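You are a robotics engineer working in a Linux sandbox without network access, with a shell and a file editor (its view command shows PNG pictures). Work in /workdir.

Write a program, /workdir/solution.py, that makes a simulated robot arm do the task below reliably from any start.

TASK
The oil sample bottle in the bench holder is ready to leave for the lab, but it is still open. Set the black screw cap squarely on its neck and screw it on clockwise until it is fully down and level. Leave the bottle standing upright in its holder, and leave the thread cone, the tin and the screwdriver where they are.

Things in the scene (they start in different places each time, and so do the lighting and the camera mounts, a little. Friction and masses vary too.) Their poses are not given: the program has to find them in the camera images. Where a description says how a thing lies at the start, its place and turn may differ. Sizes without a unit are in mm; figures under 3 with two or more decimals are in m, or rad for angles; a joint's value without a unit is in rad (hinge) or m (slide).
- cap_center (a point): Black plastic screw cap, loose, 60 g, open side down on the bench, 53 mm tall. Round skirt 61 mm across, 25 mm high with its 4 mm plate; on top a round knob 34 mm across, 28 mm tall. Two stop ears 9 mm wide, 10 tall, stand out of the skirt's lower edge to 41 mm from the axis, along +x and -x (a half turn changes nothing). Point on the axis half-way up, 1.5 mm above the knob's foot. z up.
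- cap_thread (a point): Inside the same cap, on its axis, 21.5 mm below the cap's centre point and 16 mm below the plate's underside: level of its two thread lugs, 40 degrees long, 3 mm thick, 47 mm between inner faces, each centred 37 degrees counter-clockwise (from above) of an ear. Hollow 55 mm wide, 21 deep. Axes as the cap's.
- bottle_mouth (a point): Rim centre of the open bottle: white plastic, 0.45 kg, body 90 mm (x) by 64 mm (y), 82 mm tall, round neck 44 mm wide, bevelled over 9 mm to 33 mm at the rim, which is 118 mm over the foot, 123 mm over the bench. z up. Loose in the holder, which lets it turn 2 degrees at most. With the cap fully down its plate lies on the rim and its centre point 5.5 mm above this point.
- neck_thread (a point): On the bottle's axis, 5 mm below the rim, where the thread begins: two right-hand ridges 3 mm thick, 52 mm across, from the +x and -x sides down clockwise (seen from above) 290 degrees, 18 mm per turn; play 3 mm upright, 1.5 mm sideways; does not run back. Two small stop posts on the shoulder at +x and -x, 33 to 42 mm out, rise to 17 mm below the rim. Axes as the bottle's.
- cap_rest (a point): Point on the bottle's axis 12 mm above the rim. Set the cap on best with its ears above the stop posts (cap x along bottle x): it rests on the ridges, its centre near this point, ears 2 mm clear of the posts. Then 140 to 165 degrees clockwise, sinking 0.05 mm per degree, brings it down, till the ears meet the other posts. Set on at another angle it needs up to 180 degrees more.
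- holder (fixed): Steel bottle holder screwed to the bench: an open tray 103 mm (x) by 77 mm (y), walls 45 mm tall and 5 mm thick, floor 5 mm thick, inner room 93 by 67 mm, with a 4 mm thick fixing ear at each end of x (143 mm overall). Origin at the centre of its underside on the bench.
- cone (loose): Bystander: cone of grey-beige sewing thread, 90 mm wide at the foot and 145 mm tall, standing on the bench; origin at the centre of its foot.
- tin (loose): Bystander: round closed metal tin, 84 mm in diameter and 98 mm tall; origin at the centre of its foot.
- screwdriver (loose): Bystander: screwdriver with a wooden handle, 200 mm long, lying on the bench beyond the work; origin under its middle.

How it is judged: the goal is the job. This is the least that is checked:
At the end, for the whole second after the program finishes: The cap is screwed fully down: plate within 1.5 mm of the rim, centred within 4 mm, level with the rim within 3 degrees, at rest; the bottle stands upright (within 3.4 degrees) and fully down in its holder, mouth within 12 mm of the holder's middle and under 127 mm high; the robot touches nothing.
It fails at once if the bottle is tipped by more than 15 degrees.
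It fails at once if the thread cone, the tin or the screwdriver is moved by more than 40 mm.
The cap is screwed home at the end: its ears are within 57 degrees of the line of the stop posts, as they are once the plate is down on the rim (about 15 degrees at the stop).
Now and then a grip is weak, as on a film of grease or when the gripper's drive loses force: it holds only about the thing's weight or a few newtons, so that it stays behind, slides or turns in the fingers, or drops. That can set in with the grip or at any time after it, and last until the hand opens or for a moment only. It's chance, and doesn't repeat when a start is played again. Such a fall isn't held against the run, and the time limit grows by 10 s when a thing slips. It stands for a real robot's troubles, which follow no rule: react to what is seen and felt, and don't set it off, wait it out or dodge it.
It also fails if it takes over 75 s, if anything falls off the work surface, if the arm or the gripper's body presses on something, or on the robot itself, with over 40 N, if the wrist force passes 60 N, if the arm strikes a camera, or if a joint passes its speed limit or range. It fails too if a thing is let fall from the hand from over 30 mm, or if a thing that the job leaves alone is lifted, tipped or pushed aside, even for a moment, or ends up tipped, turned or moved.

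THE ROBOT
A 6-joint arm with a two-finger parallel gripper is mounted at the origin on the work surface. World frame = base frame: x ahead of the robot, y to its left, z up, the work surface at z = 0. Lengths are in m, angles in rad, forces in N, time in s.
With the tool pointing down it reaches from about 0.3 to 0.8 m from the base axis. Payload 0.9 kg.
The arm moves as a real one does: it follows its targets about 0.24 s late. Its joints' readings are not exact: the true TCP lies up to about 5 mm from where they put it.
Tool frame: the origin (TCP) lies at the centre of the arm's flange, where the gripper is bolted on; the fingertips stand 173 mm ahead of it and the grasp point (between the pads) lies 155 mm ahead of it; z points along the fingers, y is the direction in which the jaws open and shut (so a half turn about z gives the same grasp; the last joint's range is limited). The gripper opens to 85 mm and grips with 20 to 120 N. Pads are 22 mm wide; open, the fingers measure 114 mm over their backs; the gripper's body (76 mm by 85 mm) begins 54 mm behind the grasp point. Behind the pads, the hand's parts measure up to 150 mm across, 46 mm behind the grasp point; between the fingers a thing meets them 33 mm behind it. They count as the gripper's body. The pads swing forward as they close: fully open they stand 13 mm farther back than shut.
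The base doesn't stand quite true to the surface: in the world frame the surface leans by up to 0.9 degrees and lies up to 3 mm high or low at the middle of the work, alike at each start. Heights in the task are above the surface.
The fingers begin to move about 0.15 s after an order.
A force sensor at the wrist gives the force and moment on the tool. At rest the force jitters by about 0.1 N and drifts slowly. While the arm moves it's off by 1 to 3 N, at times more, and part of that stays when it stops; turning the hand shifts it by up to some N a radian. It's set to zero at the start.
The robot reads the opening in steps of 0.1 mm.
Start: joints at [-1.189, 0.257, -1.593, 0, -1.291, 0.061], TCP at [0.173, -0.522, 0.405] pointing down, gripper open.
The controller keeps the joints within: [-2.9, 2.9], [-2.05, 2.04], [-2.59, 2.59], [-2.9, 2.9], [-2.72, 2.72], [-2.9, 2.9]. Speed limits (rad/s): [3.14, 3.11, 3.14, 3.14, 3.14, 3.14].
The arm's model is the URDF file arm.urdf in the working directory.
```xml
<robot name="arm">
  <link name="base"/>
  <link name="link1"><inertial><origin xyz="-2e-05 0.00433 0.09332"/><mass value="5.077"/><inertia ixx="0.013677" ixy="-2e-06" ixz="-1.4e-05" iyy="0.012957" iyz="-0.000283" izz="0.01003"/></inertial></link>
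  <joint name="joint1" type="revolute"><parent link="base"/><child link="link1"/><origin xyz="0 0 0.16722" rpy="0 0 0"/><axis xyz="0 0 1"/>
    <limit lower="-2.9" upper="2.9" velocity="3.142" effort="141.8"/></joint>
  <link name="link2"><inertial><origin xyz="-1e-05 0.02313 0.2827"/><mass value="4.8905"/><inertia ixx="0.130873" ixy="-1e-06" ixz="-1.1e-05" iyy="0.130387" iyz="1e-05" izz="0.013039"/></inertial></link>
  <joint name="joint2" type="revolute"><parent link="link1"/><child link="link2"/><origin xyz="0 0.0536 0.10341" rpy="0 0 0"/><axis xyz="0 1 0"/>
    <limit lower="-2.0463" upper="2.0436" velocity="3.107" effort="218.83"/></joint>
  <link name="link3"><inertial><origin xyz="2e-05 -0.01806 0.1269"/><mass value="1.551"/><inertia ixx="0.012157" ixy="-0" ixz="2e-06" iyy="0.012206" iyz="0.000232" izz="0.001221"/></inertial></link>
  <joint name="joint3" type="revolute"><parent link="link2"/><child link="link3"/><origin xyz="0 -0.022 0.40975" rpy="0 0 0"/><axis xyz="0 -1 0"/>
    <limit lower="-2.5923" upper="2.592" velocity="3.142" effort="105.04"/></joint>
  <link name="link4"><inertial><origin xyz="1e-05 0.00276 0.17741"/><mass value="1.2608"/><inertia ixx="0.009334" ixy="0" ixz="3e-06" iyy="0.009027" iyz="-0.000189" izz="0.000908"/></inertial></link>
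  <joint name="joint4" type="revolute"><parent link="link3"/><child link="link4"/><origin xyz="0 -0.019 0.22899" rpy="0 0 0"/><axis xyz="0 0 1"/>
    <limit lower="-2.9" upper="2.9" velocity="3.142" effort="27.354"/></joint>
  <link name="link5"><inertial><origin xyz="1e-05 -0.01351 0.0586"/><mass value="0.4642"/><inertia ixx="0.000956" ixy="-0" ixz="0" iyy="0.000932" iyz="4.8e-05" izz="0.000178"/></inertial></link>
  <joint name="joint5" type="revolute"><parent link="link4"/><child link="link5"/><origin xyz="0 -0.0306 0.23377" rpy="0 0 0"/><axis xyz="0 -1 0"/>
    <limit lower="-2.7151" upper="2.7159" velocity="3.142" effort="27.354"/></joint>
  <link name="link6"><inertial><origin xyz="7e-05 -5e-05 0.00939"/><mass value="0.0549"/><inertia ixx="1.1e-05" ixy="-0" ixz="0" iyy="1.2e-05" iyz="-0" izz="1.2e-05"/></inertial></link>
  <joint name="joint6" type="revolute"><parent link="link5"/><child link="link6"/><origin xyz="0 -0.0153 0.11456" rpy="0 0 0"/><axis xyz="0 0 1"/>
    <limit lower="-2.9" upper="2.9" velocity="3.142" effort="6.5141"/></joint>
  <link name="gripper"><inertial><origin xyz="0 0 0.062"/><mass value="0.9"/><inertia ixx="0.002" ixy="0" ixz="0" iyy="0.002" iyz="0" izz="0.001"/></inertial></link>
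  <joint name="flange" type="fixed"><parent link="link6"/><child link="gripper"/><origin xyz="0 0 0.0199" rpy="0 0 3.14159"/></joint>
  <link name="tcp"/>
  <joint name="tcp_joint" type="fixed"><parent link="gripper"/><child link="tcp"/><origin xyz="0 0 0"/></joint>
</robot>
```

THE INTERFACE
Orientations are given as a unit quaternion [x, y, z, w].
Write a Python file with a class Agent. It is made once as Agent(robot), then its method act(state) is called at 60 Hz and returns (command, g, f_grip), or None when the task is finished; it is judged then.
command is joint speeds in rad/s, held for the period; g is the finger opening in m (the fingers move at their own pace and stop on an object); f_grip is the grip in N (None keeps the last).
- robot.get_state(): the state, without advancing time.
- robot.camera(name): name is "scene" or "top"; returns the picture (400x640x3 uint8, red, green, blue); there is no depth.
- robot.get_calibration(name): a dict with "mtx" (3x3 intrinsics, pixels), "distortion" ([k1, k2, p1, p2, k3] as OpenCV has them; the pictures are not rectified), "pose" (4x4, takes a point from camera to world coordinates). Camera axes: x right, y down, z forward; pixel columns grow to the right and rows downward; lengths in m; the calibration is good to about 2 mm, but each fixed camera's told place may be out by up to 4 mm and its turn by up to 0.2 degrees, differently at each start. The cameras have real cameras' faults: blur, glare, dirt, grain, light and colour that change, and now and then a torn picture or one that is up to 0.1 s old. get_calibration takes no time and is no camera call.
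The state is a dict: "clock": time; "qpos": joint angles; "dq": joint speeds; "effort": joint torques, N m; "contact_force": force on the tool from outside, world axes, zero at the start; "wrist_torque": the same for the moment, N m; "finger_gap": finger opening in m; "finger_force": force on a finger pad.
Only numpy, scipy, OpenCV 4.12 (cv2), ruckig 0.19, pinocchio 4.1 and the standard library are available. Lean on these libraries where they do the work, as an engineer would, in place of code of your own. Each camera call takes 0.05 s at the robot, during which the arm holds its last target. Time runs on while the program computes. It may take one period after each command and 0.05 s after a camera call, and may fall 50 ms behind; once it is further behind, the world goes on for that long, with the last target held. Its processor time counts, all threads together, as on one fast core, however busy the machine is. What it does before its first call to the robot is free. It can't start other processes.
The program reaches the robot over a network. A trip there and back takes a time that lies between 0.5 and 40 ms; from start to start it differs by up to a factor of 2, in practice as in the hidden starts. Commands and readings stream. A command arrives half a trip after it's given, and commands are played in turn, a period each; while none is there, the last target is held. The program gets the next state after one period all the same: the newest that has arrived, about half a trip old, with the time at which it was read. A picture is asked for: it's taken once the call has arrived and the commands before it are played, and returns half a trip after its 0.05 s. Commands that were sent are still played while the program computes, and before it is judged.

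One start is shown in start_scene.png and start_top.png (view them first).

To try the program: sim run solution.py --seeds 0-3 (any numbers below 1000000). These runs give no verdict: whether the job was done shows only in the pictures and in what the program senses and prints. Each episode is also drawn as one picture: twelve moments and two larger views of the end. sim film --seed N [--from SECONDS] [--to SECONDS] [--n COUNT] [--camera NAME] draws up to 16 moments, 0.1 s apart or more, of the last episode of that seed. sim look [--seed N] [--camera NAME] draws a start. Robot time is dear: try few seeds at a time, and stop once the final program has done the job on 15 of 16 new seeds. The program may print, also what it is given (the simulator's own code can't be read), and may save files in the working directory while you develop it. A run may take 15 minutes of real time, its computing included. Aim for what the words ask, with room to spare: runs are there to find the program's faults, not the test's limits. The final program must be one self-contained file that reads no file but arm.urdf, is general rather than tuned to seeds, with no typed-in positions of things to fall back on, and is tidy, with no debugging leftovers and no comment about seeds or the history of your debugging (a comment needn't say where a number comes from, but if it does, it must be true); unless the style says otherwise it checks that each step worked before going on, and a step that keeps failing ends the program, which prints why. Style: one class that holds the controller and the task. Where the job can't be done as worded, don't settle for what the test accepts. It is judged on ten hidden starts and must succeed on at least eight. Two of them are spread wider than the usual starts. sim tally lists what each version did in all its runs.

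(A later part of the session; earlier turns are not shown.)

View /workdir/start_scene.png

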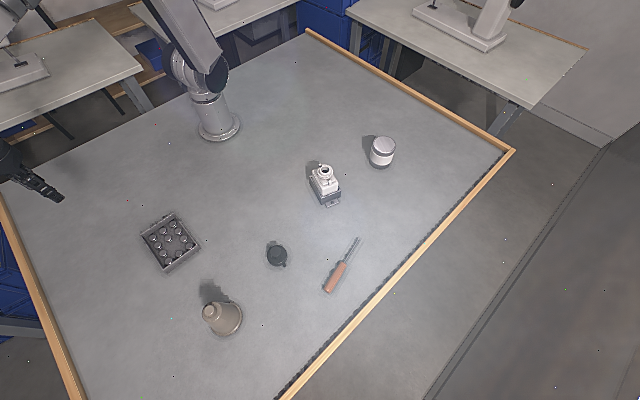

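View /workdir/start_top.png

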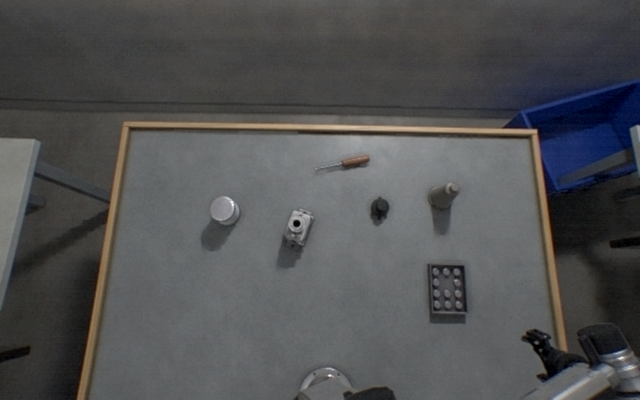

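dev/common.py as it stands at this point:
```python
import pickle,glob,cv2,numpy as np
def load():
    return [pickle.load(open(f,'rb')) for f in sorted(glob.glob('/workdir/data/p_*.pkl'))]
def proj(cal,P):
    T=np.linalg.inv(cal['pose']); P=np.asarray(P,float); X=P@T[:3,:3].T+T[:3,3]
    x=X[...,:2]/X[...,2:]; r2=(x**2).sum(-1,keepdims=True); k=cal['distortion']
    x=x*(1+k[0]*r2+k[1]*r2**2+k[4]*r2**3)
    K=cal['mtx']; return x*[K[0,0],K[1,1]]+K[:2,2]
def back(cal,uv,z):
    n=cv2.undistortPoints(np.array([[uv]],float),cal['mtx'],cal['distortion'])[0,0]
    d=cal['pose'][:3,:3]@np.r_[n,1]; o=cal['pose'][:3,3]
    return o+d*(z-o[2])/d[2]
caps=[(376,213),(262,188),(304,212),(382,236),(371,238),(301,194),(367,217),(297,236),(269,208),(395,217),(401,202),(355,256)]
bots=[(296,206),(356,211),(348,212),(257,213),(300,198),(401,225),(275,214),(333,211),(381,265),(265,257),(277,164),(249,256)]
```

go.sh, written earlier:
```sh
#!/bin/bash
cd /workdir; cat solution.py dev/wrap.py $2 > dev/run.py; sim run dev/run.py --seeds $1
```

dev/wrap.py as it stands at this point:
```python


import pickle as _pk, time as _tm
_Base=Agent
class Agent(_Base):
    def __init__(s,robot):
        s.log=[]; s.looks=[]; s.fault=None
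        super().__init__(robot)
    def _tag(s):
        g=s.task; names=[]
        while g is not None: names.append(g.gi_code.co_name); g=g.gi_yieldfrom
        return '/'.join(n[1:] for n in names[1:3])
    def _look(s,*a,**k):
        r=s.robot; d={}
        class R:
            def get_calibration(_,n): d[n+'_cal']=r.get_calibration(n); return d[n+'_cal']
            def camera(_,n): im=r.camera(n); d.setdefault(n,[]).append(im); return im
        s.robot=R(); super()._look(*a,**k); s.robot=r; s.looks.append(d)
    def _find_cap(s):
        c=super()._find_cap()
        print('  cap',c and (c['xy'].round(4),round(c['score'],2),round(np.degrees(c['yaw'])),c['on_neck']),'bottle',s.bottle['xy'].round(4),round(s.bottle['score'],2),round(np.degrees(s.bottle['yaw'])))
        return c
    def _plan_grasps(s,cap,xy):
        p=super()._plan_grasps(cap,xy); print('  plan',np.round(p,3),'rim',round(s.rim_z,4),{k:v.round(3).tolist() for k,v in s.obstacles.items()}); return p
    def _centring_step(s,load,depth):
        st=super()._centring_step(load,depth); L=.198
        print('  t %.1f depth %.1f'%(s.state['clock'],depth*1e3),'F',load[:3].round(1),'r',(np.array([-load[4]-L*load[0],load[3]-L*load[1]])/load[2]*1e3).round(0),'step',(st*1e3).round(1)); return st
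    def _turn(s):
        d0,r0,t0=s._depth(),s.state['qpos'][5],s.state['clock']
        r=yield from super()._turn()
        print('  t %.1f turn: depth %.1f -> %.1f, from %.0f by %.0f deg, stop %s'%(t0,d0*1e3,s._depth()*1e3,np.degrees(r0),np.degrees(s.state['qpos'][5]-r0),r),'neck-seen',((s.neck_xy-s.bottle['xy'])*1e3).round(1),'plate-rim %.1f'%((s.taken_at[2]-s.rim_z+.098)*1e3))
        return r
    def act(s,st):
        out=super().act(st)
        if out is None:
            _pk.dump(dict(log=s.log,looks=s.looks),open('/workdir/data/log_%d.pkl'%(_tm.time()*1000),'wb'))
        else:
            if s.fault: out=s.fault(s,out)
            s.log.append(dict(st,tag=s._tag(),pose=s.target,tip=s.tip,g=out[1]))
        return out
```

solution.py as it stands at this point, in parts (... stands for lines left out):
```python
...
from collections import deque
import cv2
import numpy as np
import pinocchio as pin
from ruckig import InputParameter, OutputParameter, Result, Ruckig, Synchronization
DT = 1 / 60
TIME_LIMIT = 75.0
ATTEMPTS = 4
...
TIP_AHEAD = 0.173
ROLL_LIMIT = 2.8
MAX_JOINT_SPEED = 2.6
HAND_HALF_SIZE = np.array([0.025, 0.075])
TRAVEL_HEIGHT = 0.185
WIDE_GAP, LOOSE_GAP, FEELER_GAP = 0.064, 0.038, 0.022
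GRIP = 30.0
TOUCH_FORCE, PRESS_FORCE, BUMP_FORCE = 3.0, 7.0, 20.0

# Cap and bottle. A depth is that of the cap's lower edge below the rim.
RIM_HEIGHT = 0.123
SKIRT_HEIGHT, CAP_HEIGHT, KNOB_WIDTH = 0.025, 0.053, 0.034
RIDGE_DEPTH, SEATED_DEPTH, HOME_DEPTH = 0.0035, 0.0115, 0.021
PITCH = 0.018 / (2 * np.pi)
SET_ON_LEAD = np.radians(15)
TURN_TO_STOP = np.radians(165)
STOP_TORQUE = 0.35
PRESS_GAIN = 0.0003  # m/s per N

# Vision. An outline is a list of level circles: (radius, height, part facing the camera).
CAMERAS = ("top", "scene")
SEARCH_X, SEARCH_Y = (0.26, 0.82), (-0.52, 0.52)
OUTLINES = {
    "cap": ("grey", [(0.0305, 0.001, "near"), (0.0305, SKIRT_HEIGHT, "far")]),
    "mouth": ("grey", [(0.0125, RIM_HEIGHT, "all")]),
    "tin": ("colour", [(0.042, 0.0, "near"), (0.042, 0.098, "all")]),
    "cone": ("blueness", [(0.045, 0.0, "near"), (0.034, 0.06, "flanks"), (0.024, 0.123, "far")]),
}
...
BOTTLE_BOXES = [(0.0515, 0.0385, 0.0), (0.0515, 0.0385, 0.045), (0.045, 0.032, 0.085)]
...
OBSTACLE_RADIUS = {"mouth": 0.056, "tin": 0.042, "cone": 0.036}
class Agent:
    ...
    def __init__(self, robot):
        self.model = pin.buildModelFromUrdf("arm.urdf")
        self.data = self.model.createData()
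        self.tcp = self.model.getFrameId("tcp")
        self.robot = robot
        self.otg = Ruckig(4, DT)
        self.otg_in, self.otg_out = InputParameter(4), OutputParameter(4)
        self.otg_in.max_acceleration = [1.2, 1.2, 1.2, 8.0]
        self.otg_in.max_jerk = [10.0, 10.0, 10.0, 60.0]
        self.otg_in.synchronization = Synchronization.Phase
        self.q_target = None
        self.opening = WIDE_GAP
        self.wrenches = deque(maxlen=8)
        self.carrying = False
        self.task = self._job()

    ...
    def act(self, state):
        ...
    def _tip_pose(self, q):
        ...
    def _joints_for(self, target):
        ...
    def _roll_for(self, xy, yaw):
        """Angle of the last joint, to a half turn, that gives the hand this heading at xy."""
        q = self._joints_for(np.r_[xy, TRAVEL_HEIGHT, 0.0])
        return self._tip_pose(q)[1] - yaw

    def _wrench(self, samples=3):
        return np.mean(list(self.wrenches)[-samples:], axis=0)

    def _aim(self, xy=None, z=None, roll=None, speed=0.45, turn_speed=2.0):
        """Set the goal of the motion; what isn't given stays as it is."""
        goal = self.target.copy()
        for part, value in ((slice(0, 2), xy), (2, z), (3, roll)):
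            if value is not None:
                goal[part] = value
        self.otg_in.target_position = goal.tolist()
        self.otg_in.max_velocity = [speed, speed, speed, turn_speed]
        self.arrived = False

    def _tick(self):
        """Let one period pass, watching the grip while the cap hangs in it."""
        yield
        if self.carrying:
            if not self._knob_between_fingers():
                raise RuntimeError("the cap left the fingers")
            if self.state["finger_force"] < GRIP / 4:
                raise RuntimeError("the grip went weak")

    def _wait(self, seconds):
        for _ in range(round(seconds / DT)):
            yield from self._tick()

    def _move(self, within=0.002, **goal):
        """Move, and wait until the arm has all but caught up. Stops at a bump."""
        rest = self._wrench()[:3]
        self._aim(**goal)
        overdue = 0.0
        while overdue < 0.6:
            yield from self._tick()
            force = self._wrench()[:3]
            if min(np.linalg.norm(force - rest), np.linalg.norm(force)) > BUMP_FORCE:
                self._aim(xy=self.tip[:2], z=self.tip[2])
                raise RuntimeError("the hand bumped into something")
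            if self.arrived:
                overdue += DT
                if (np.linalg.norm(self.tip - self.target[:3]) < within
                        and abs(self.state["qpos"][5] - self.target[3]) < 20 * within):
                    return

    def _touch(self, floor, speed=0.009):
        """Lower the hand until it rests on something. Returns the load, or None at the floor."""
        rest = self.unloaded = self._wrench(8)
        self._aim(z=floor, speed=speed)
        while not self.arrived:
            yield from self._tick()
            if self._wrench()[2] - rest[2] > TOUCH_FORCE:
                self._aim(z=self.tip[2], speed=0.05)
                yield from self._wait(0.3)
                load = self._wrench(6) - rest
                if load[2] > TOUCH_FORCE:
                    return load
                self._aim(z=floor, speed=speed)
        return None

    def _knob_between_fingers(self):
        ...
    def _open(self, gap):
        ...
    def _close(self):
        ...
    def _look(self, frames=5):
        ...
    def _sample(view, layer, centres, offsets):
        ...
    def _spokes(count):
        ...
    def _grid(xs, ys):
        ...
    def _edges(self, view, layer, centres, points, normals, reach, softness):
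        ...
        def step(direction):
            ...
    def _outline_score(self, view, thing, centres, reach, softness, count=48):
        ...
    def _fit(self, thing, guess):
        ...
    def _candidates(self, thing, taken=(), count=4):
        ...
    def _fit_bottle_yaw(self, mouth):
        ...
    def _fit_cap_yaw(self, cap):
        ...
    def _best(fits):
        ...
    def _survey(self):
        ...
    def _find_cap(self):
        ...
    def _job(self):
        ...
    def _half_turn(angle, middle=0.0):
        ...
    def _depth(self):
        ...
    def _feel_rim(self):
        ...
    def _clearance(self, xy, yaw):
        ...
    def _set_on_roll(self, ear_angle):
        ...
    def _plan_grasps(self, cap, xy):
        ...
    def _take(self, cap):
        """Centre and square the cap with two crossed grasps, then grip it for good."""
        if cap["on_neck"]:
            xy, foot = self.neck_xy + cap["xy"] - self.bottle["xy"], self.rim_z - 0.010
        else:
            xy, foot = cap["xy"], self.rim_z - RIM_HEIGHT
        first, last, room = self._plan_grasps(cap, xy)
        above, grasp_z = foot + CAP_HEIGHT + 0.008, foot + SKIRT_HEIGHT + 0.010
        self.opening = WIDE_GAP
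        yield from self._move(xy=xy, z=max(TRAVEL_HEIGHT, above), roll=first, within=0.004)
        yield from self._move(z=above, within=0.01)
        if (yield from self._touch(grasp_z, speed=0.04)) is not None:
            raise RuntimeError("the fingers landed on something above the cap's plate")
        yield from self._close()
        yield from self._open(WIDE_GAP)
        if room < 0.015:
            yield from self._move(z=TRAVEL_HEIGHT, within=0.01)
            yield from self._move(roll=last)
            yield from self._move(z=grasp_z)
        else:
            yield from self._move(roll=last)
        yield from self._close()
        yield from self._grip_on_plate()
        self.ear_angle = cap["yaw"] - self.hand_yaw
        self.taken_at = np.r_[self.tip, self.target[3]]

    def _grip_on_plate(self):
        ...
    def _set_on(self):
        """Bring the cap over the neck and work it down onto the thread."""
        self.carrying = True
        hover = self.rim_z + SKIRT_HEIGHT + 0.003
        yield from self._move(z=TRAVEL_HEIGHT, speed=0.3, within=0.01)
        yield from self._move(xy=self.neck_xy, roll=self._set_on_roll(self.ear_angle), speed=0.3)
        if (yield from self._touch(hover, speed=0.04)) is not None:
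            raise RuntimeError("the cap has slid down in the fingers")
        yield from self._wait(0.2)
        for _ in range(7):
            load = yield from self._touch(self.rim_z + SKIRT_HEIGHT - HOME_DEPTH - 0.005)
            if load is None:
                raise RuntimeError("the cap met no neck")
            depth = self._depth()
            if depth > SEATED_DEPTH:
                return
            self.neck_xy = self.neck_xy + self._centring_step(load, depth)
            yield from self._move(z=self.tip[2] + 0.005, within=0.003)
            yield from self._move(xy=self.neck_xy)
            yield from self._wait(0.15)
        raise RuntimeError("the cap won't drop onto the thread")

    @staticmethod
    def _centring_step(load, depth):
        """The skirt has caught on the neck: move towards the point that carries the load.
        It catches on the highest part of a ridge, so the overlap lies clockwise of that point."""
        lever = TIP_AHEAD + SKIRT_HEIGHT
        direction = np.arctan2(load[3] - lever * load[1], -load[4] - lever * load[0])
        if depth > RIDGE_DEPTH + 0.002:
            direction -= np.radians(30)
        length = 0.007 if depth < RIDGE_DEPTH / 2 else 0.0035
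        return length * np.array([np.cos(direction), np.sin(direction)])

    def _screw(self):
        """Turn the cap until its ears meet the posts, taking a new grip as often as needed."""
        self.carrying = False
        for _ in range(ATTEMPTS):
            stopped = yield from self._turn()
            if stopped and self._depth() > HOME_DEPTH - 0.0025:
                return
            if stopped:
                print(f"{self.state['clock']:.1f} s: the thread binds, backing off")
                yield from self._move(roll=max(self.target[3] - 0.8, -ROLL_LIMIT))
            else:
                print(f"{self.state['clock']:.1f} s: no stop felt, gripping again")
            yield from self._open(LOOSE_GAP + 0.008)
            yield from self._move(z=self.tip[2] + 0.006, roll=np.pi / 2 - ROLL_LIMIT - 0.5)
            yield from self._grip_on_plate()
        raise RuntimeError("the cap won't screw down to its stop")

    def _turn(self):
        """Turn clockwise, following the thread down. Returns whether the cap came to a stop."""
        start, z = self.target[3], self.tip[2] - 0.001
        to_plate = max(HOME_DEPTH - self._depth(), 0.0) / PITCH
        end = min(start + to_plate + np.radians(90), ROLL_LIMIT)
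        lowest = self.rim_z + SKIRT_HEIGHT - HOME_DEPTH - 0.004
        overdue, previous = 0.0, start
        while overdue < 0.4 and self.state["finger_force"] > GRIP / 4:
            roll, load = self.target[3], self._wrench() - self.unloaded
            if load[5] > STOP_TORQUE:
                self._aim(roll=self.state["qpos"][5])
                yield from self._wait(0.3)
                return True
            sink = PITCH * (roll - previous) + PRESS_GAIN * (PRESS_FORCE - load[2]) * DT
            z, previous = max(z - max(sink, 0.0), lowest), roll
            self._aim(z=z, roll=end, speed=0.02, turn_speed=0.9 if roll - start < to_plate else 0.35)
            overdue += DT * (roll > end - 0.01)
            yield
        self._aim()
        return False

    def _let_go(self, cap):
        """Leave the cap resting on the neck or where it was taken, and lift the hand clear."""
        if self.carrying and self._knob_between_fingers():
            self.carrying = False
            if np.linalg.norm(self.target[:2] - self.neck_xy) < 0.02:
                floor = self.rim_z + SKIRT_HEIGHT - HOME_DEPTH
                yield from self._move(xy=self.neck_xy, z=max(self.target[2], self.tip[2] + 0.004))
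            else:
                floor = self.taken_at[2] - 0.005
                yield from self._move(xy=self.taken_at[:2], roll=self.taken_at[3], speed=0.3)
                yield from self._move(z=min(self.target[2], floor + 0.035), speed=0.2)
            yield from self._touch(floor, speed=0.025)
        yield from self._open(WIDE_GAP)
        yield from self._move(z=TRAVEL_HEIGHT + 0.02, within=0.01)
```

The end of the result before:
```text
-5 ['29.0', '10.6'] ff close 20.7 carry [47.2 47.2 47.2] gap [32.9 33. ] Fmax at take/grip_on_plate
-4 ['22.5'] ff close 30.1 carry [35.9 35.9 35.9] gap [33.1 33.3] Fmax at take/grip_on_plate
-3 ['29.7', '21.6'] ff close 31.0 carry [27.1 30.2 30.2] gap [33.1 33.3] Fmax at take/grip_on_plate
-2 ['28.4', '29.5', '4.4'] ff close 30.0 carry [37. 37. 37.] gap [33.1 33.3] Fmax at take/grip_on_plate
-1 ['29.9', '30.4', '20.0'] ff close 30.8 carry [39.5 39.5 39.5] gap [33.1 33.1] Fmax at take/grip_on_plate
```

```bash
cd /workdir; python3 - <<'E'
s=open('solution.py').read()
def R(a,b):
    global s
    assert s.count(a)==1,(s.count(a),a)
    s=s.replace(a,b)
R("        self.otg_in.synchronization = Synchronization.Phase\n","")
R("speed=0.45, turn_speed=2.0):","speed=0.45, turn_speed=2.0, together=True):")
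R("        self.arrived = False\n","        self.otg_in.synchronization = Synchronization.Phase if together else Synchronization.No\n        self.arrived = False\n")
R("self._aim(z=z, roll=end, speed=0.02, turn_speed=0.9 if roll - start < to_plate else 0.35)",
  "self._aim(z=z, roll=end, speed=0.02, turn_speed=0.9 if roll - start < to_plate else 0.35,\n                      together=False)")
R("def _move(self, within=0.002, **goal):","def _move(self, within=0.002, bump=BUMP_FORCE, **goal):")
R("np.linalg.norm(force)) > BUMP_FORCE:","np.linalg.norm(force)) > bump:")
a=s.index("            depth = self._depth()\n            if depth > SEATED_DEPTH"); b=s.index("    def _screw")
s=s[:a]+'''            if self._depth() > SEATED_DEPTH:
                return
            lever = TIP_AHEAD + SKIRT_HEIGHT
            contact = np.array([-load[4] - lever * load[0], load[3] - lever * load[1]]) / load[2]
            if np.linalg.norm(contact) < LUG_RADIUS:
                print(f"{self.state['clock']:.1f} s: the cap rests on its lugs too high, gripping again")
                yield from self._regrip()
                if self._depth() > SEATED_DEPTH:
                    return
                break
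            self.neck_xy = self.neck_xy + self._centring_step(contact, self._depth())
            yield from self._move(z=self.tip[2] + 0.005, within=0.003)
            yield from self._move(xy=self.neck_xy, bump=8.0)
            yield from self._wait(0.15)
        raise RuntimeError("the cap won't drop onto the thread")

    @staticmethod
    def _centring_step(contact, depth):
        """The skirt has caught on the neck: move towards the point that carries the load.
        Below a ridge's start that is the upper end of the overlap, whose middle lies clockwise."""
        direction = np.arctan2(contact[1], contact[0])
        if depth > RIDGE_DEPTH + 0.002:
            direction -= np.radians(30)
        length = 0.007 if depth < RIDGE_DEPTH / 2 else 0.0035
        return length * np.array([np.cos(direction), np.sin(direction)])

    def _regrip(self, roll=None):
        """Take a new grip on the cap where it rests."""
        yield from self._open(LOOSE_GAP + 0.008)
        yield from self._move(z=self.tip[2] + 0.005, roll=roll)
        yield from self._grip_on_plate()

'''+s[b:]
R("""            yield from self._open(LOOSE_GAP + 0.008)
            yield from self._move(z=self.tip[2] + 0.006, roll=np.pi / 2 - ROLL_LIMIT - 0.5)
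            yield from self._grip_on_plate()
""","""            yield from self._regrip(roll=-np.pi / 2)
""")
R("PITCH =","LUG_RADIUS = 0.0255\nPITCH =")
open('solution.py','w').write(s)
s=open('dev/wrap.py').read()
a=s.index("    def _centring_step"); b=s.index("    def _turn")
s=s[:a]+'''    def _centring_step(s,c,depth):
        st=super()._centring_step(c,depth)
        print('  t %.1f depth %.1f'%(s.state['clock'],depth*1e3),'r',(c*1e3).round(0),'step',(st*1e3).round(1)); return st
'''+s[b:]
s=s.replace("        out=super().act(st)\n","        if s.fault: st=s.fault(s,st,None)\n        out=super().act(st)\n").replace("out=s.fault(s,out)","out=s.fault(s,st,out)")
open('dev/wrap.py','w').write(s)
E
cat > dev/fault.py <<'E'

def make_fault(when,gap,fake_ff,duration):
    S={}
    def f(s,st,out):
        if out is None:
            if 't' not in S and s.q_target is not None and when(s,S): S['t']=st['clock']; print('  FAULT at %.1f'%S['t'])
            if 't' in S and 'end' not in S and (s.opening>0.01 or st['clock']>S['t']+duration): S['end']=1
            if 't' in S and 'end' not in S and fake_ff is not None: st=dict(st,finger_force=fake_ff)
            return st
        if 't' in S and 'end' not in S and gap is not None: return out[0],gap,out[2]
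        return out
    return f
def at_neck(s,S): return s.carrying and np.linalg.norm(s.tip[:2]-s.neck_xy)<.01 and s._depth()>2e-3
def mid_carry(s,S): return s.carrying and s.tip[2]>.17 and np.linalg.norm(s.tip[:2]-s.taken_at[:2])>.04
def over_bottle(s,S): return s.carrying and s.tip[2]>.17 and np.linalg.norm(s.tip[:2]-s.neck_xy)<.07
def in_turn(s,S): return s._tag()=='screw/turn' and s._depth()>.016
_Logged=Agent
class Agent(_Logged):
    def __init__(s,r):
        super().__init__(r); s.fault=make_fault(*FAULT)
E
f(){ (cat dev/fault.py; echo "FAULT=($2)") > dev/f.py; dev/go.sh $1 dev/f.py; }
f 3 "at_neck,0.0339,None,99"; cd dev; python3 plot.py -1 15 99
```

View /workdir/pics/t.png

```text
seed 3: ran (46.17 s, 0.24 s of it while the program computed)
  peaks (forces smoothed over 0.04 s; joint_speed as a share of its limit): {'wrist_N': 33.47, 'joint_speed': 0.61}
  printed:
      cap (array([0.5502, 0.0895]), np.float64(0.98), 147, False) bottle [ 0.5415 -0.0613] 0.38 2
      plan [-2.094 -0.524  0.031] rim 0.1189 {'mouth': [0.542, -0.061], 'tin': [0.632, 0.415], 'cone': [0.633, -0.397]}
      FAULT at 19.4
      t 20.0 depth 4.9 r [-30.  -2.] step [-3.5 -0.2]
    22.5 s: the grip went weak
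      cap (array([ 0.538 , -0.0632]), np.float64(0.97), 9, True) bottle [ 0.5415 -0.0613] 0.38 2
      plan [-1.047 -2.618  1.   ] rim 0.1189 {'mouth': [0.542, -0.061], 'tin': [0.632, 0.415], 'cone': [0.633, -0.397]}
      t 36.0 turn: depth 14.9 -> 21.5, from -150 by 172 deg, stop True neck-seen [-3.5 -0.2] plate-rim 108.1
      cap (array([ 0.5403, -0.0638]), np.float64(0.93), 21, True) bottle [ 0.5415 -0.0613] 0.38 2
    The cap is screwed down, its ears 19 degrees from the posts.
seed 3 drawn, picture: /workdir/pics/film_19_3.png
1 run
```

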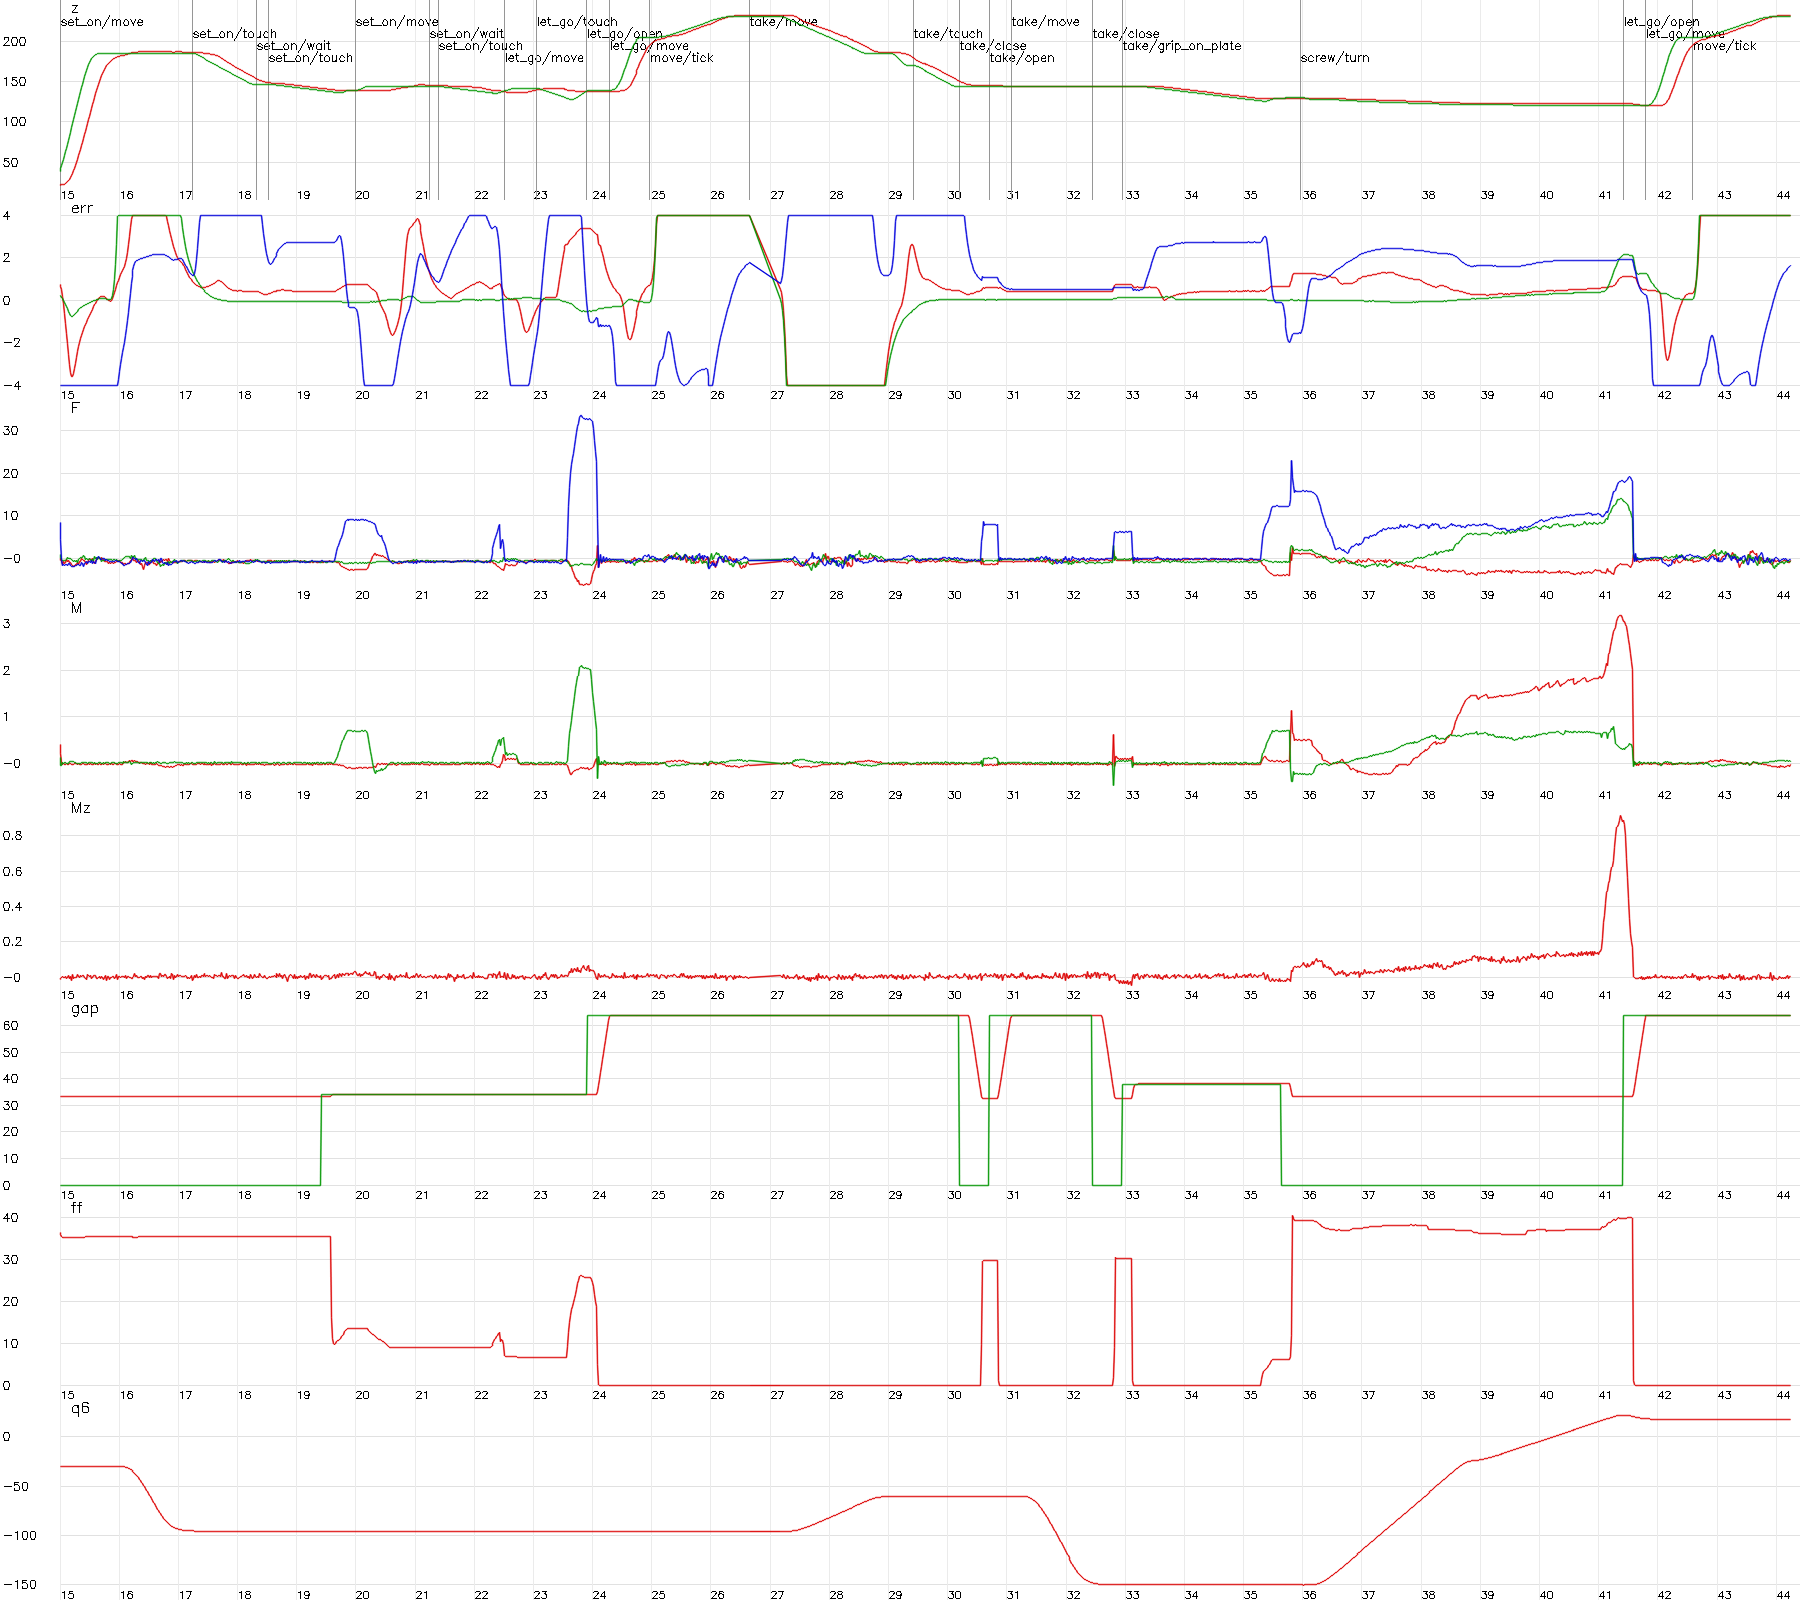

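```bash
cd /workdir; python3 - <<'E'
s=open('solution.py').read()
def R(a,b):
    global s
    assert s.count(a)==1,(s.count(a),a)
    s=s.replace(a,b)
R("""        self.otg_in.max_acceleration = [1.2, 1.2, 1.2, 8.0]
        self.otg_in.max_jerk = [10.0, 10.0, 10.0, 60.0]
""","")
R("""turn_speed]
""","""turn_speed]
        self.otg_in.max_acceleration = [1.2, 1.2, 1.2, 8.0]
        self.otg_in.max_jerk = [10.0, 10.0, 10.0, 60.0]
""")
R("    def _tick(self):",'''    def _halt(self, **goal):
        """Snatch the target back to where the arm is, for the arm lags well behind it."""
        self._aim(**goal, together=False)
        self.otg_in.max_acceleration = [8.0, 8.0, 8.0, 40.0]
        self.otg_in.max_jerk = [400.0, 400.0, 400.0, 2000.0]

    def _tick(self):''')
R("self._aim(xy=self.tip[:2], z=self.tip[2])\n","self._halt(xy=self.tip[:2], z=self.tip[2], roll=self.state[\"qpos\"][5])\n")
R("self._aim(z=self.tip[2], speed=0.05)","self._halt(z=self.tip[2])")
R("""self._aim(roll=self.state["qpos"][5])""","""self._halt(roll=self.state["qpos"][5])""")
R("""            self._aim(z=z, roll=end, speed=0.02, turn_speed=0.9 if roll - start < to_plate else 0.35,
                      together=False)
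""","""            sideways = np.array([-load[4], load[3]]) / EDGE_AHEAD
            xy = xy + YIELD_GAIN * (sideways - sideways.clip(-SIDE_FORCE, SIDE_FORCE)) * DT
            turn_speed = 0.9 if roll - start < to_plate else 0.35
            self._aim(xy=xy, z=z, roll=end, speed=0.02, turn_speed=turn_speed, together=False)
""")
R("start, z = self.target[3], self.tip[2] - 0.001","start, xy, z = self.target[3], self.target[:2], self.tip[2] - 0.001")
R('''"""Turn clockwise, following the thread down. Returns whether the cap came to a stop."""''','''"""Turn clockwise, pressing lightly down the thread and giving way sideways.
        Returns whether the cap came to a stop."""''')
R("PRESS_GAIN = 0.0003  # m/s per N","PRESS_GAIN, YIELD_GAIN = 0.0003, 0.001  # m/s per N")
R("TOUCH_FORCE, PRESS_FORCE, BUMP_FORCE = 3.0, 7.0, 20.0","TOUCH_FORCE, PRESS_FORCE, SIDE_FORCE, BUMP_FORCE = 3.0, 7.0, 1.5, 20.0")
R("""            lever = TIP_AHEAD + SKIRT_HEIGHT
            contact = np.array([-load[4] - lever * load[0], load[3] - lever * load[1]]) / load[2]
""","""            contact = (np.array([-load[4], load[3]]) - EDGE_AHEAD * load[:2]) / load[2]
""")
R("RIDGE_DEPTH, SEATED","EDGE_AHEAD = TIP_AHEAD + SKIRT_HEIGHT\nRIDGE_DEPTH, SEATED")
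R("_touch(grasp_z, speed=0.04)","_touch(grasp_z, speed=0.03)")
R("_touch(hover, speed=0.04)","_touch(hover, speed=0.03)")
R("_touch(floor, speed=0.025)","_touch(floor, speed=0.018)")
open('solution.py','w').write(s)
E
cat > dev/f.sh <<'E'
#!/bin/bash
cd /workdir; (cat dev/fault.py; echo "FAULT=($2)") > dev/f.py; dev/go.sh $1 dev/f.py
E
chmod +x dev/f.sh
dev/f.sh 5 "mid_carry,0.0355,40,99";  dev/f.sh 6 "over_bottle,0.0355,40,99"; dev/f.sh 10 "in_turn,0.0345,40,99"; cd dev; python3 plot.py -1 0 99
```

View /workdir/pics/t.png

```text
seed 5: ran (54.29 s, 0.2 s of it while the program computed)
  peaks (forces smoothed over 0.04 s; joint_speed as a share of its limit): {'wrist_N': 21.69, 'joint_speed': 0.6}
  printed:
      cap (array([0.6355, 0.0749]), np.float64(0.8), 90, False) bottle [ 0.4812 -0.2405] 0.48 -32
      plan [-0.698 -2.269  0.198] rim 0.1175 {'mouth': [0.481, -0.24], 'tin': [0.627, 0.385], 'cone': [0.662, -0.37]}
      FAULT at 16.1
    22.3 s: the cap met no neck
      cap (array([ 0.6188, -0.1153]), np.float64(0.92), 75, False) bottle [ 0.4812 -0.2405] 0.48 -32
      plan [-1.047 -2.618  0.051] rim 0.1175 {'mouth': [0.481, -0.24], 'tin': [0.627, 0.385], 'cone': [0.662, -0.37]}
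      t 40.7 depth 4.6 r [-23.  14.] step [-3.   1.8]
      t 44.2 turn: depth 14.0 -> 21.5, from -73 by 185 deg, stop True neck-seen [-3.   1.8] plate-rim 0.2
      cap (array([ 0.4807, -0.24  ]), np.float64(0.95), 162, True) bottle [ 0.4812 -0.2405] 0.48 -32
    The cap is screwed down, its ears 14 degrees from the posts.
seed 5 drawn, picture: /workdir/pics/film_20_5.png
1 run
seed 6: ran (53.58 s, 0.18 s of it while the program computed)
  peaks (forces smoothed over 0.04 s; joint_speed as a share of its limit): {'wrist_N': 22.31, 'joint_speed': 0.6}
  printed:
      cap (array([ 0.5658, -0.1578]), np.float64(0.92), 105, False) bottle [0.5418 0.1427] 0.36 10
      plan [ 0.    -1.571  0.076] rim 0.1205 {'mouth': [0.542, 0.143], 'tin': [0.562, 0.441], 'cone': [0.631, -0.338]}
      FAULT at 17.6
    23.1 s: the cap met no neck
      cap (array([ 0.6065, -0.0279]), np.float64(0.85), 45, False) bottle [0.5418 0.1427] 0.36 10
      plan [-1.047 -2.618  0.057] rim 0.1205 {'mouth': [0.542, 0.143], 'tin': [0.562, 0.441], 'cone': [0.631, -0.338]}
    32.1 s: the fingers closed to 19 mm, not on the knob
      cap (array([ 0.6016, -0.0169]), np.float64(0.81), 108, False) bottle [0.5418 0.1427] 0.36 10
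      plan [-1.047 -2.618  0.046] rim 0.1205 {'mouth': [0.542, 0.143], 'tin': [0.562, 0.441], 'cone': [0.631, -0.338]}
    40.2 s: the fingers closed to 21 mm, not on the knob
      cap (array([ 0.6   , -0.0114]), np.float64(0.83), 36, False) bottle [0.5418 0.1427] 0.36 10
      plan [-1.047 -2.618  0.041] rim 0.1205 {'mouth': [0.542, 0.143], 'tin': [0.562, 0.441], 'cone': [0.631, -0.338]}
    48.4 s: the fingers closed to 21 mm, not on the knob
      cap (array([ 0.5982, -0.0125]), np.float64(0.83), 60, False) bottle [0.5418 0.1427] 0.36 10
    Stopped: the cap is not on after 4 attempts
seed 6 drawn, picture: /workdir/pics/film_21_6.png
1 run
seed 10: ran (43.0 s, 0.19 s of it while the program computed)
  peaks (forces smoothed over 0.04 s; joint_speed as a share of its limit): {'wrist_N': 29.41, 'joint_speed': 0.6}
  printed:
      cap (array([ 0.5953, -0.2842]), np.float64(0.96), 141, False) bottle [0.6937 0.141 ] 0.44 -38
      plan [-0.175  1.396  0.015] rim 0.1203 {'mouth': [0.694, 0.141], 'tin': [0.6, 0.341], 'cone': [0.651, -0.382]}
      t 24.6 depth 4.2 r [-21.  19.] step [-2.6  2.3]
      t 28.3 depth 8.4 r [ -8. -29.] step [-2.5 -2.4]
      FAULT at 32.8
      t 31.5 turn: depth 13.5 -> 22.1, from -79 by 204 deg, stop True neck-seen [-5.1 -0.1] plate-rim -3.8
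      cap (array([0.6925, 0.1417]), np.float64(0.92), 156, True) bottle [0.6937 0.141 ] 0.44 -38
    The cap is screwed down, its ears 14 degrees from the posts.
seed 10 drawn, picture: /workdir/pics/film_22_10.png
1 run
```

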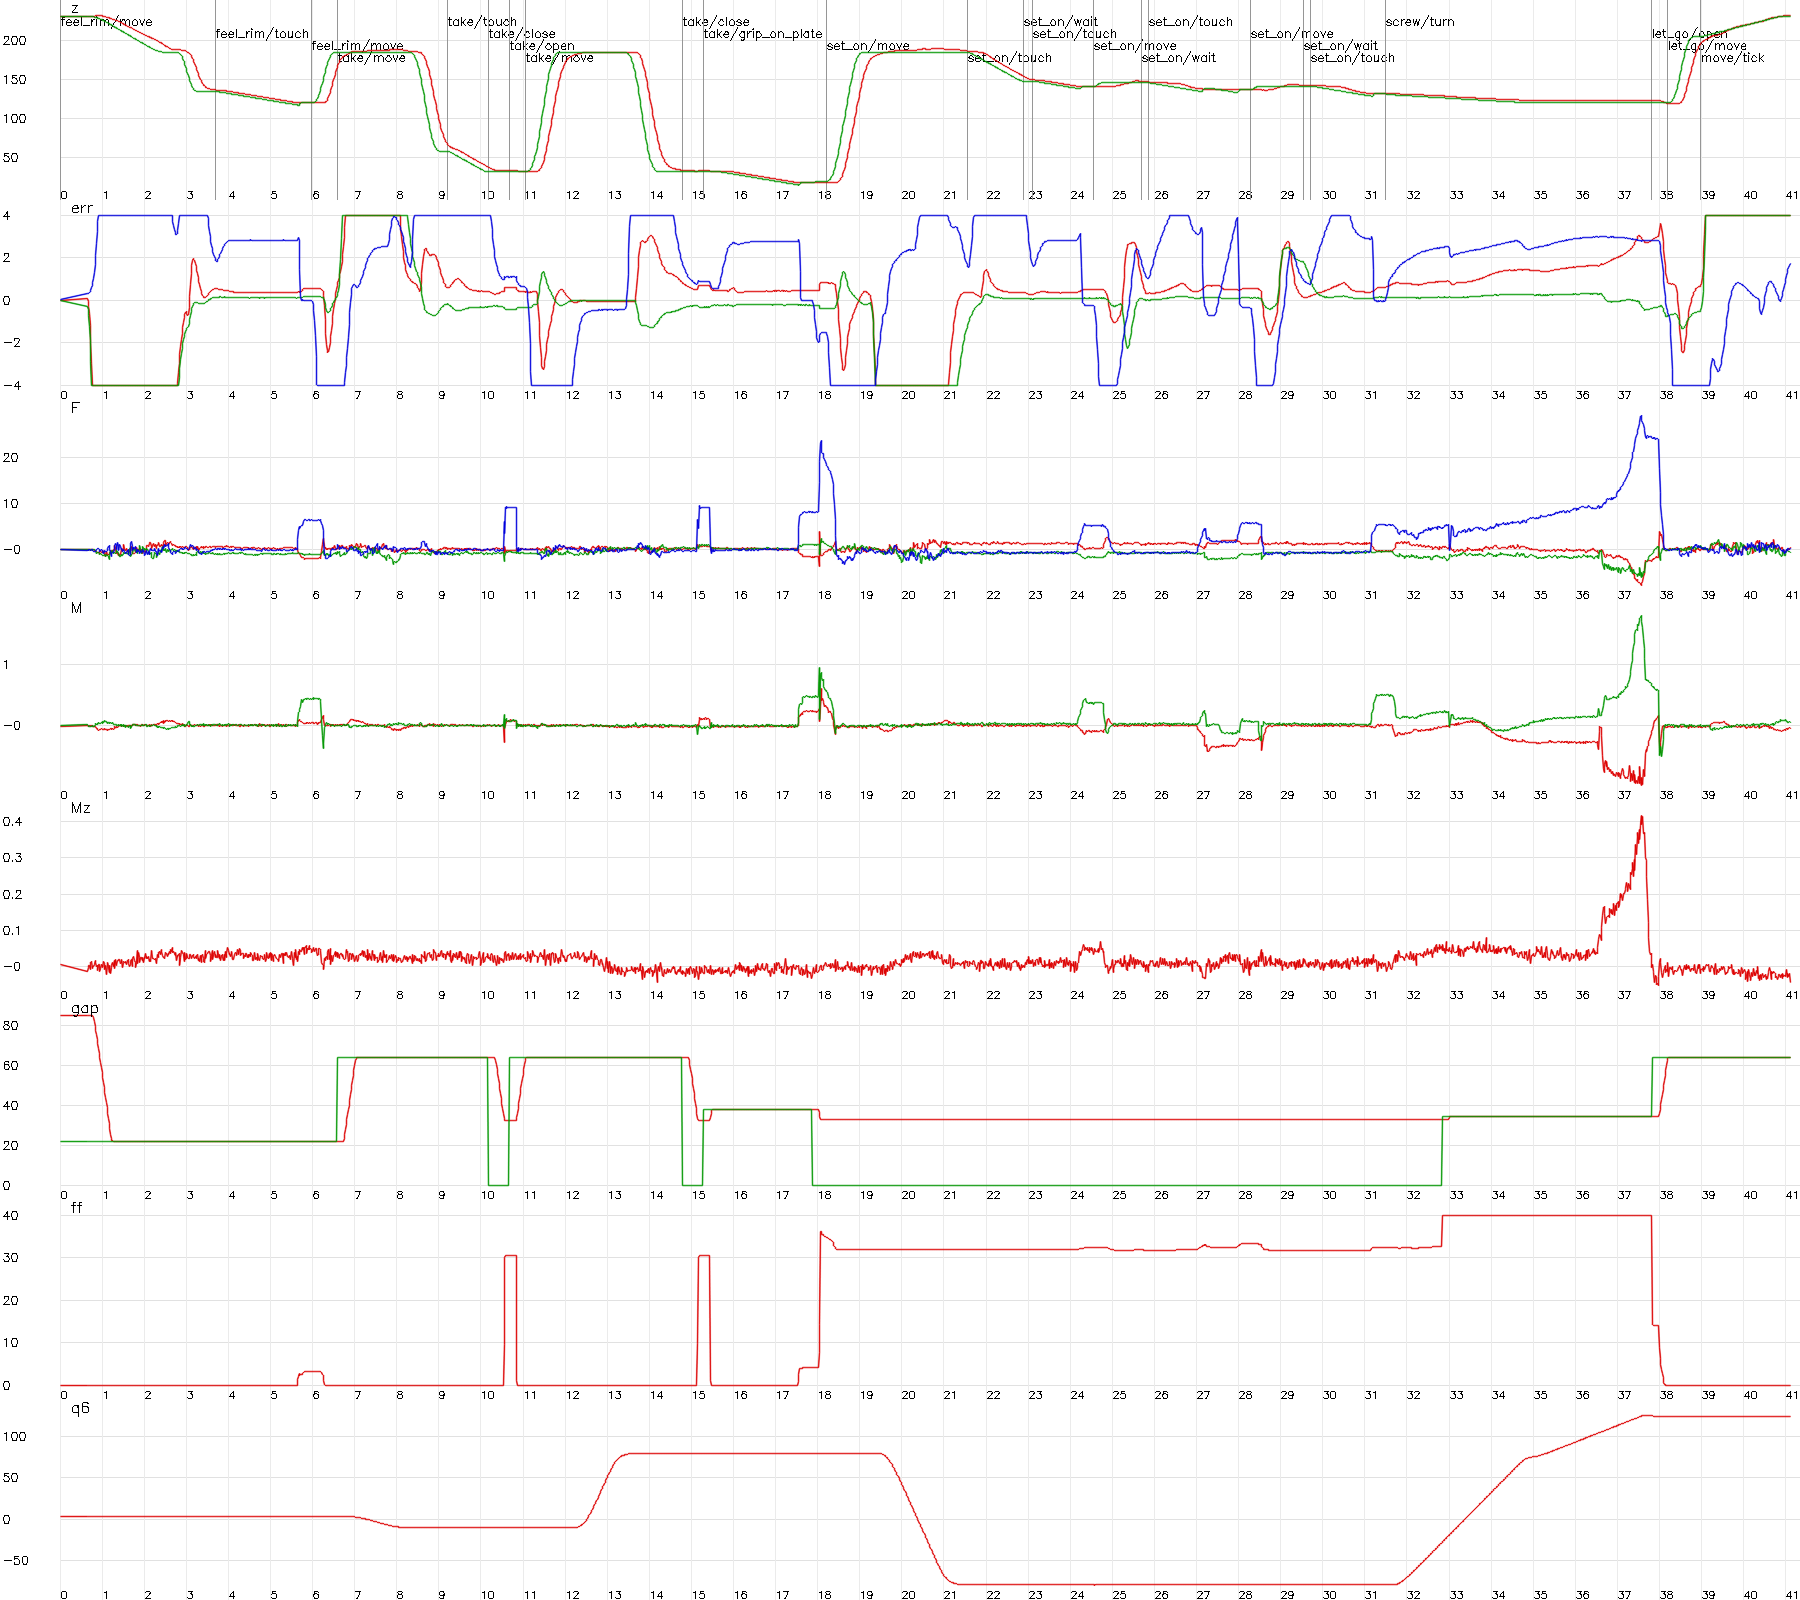

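```bash
cd /workdir; sim tally; cd dev; cat > v4.py <<'E'
from common import *
import sys
L=pickle.load(open(sorted(glob.glob('/workdir/data/log_*.pkl'))[int(sys.argv[1])],'rb'))['looks']
P=np.array([float(sys.argv[2]),float(sys.argv[3]),float(sys.argv[4])])
cols=[]
for d in L[1:]:
    r=[]
    for n in('top','scene'):
        im=np.mean(d[n],0)[...,::-1].astype(np.float32); c=proj(d[n+'_cal'],P)
        cr=cv2.getRectSubPix(im,(50,50),tuple(map(float,np.round(c)+.5)))
        r.append(cv2.resize(cr/np.percentile(cr,99.5)*255,(400,400),interpolation=cv2.INTER_CUBIC))
    cols.append(np.vstack(r))
cv2.imwrite('/workdir/pics/t.png',np.hstack(cols).clip(0,255).astype(np.uint8))
E
python3 v4.py -2 0.603 -0.02 0.025; cd ..; sim film --seed 6 --from 17.5 --to 20 --n 16 --camera scene
```

View /workdir/pics/t.png

```text
version 1, dev/probe.py: 12 runs, on seeds 0-11; peak wrist force 0 N, highest fall 0 mm, largest shift of a thing to be left alone 0 mm
version 2, dev/exp1.py: 1 runs, on seeds 0; peak wrist force 22 N, highest fall 0 mm, largest shift of a thing to be left alone 0 mm
version 3, dev/run.py: 1 runs, on seeds 0; peak wrist force 32 N, highest fall 0 mm, largest shift of a thing to be left alone 0 mm
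version 4, dev/run.py: 4 runs, on seeds 1-4; peak wrist force 31 N, highest fall 0 mm, largest shift of a thing to be left alone 0 mm
version 5, dev/run.py: 1 runs, on seeds 3; peak wrist force 34 N, highest fall 2 mm, largest shift of a thing to be left alone 0 mm
version 6, dev/run.py: 1 runs, on seeds 5; peak wrist force 22 N, highest fall 140 mm, largest shift of a thing to be left alone 0 mm
version 7, dev/run.py: 1 runs, on seeds 6; peak wrist force 22 N, highest fall 59 mm, largest shift of a thing to be left alone 0 mm
version 8, dev/run.py: 1 runs, on seeds 10; peak wrist force 29 N, highest fall 0 mm, largest shift of a thing to be left alone 0 mm
The program as it stands hasn't run.
picture: /workdir/pics/part_0_6.png
```

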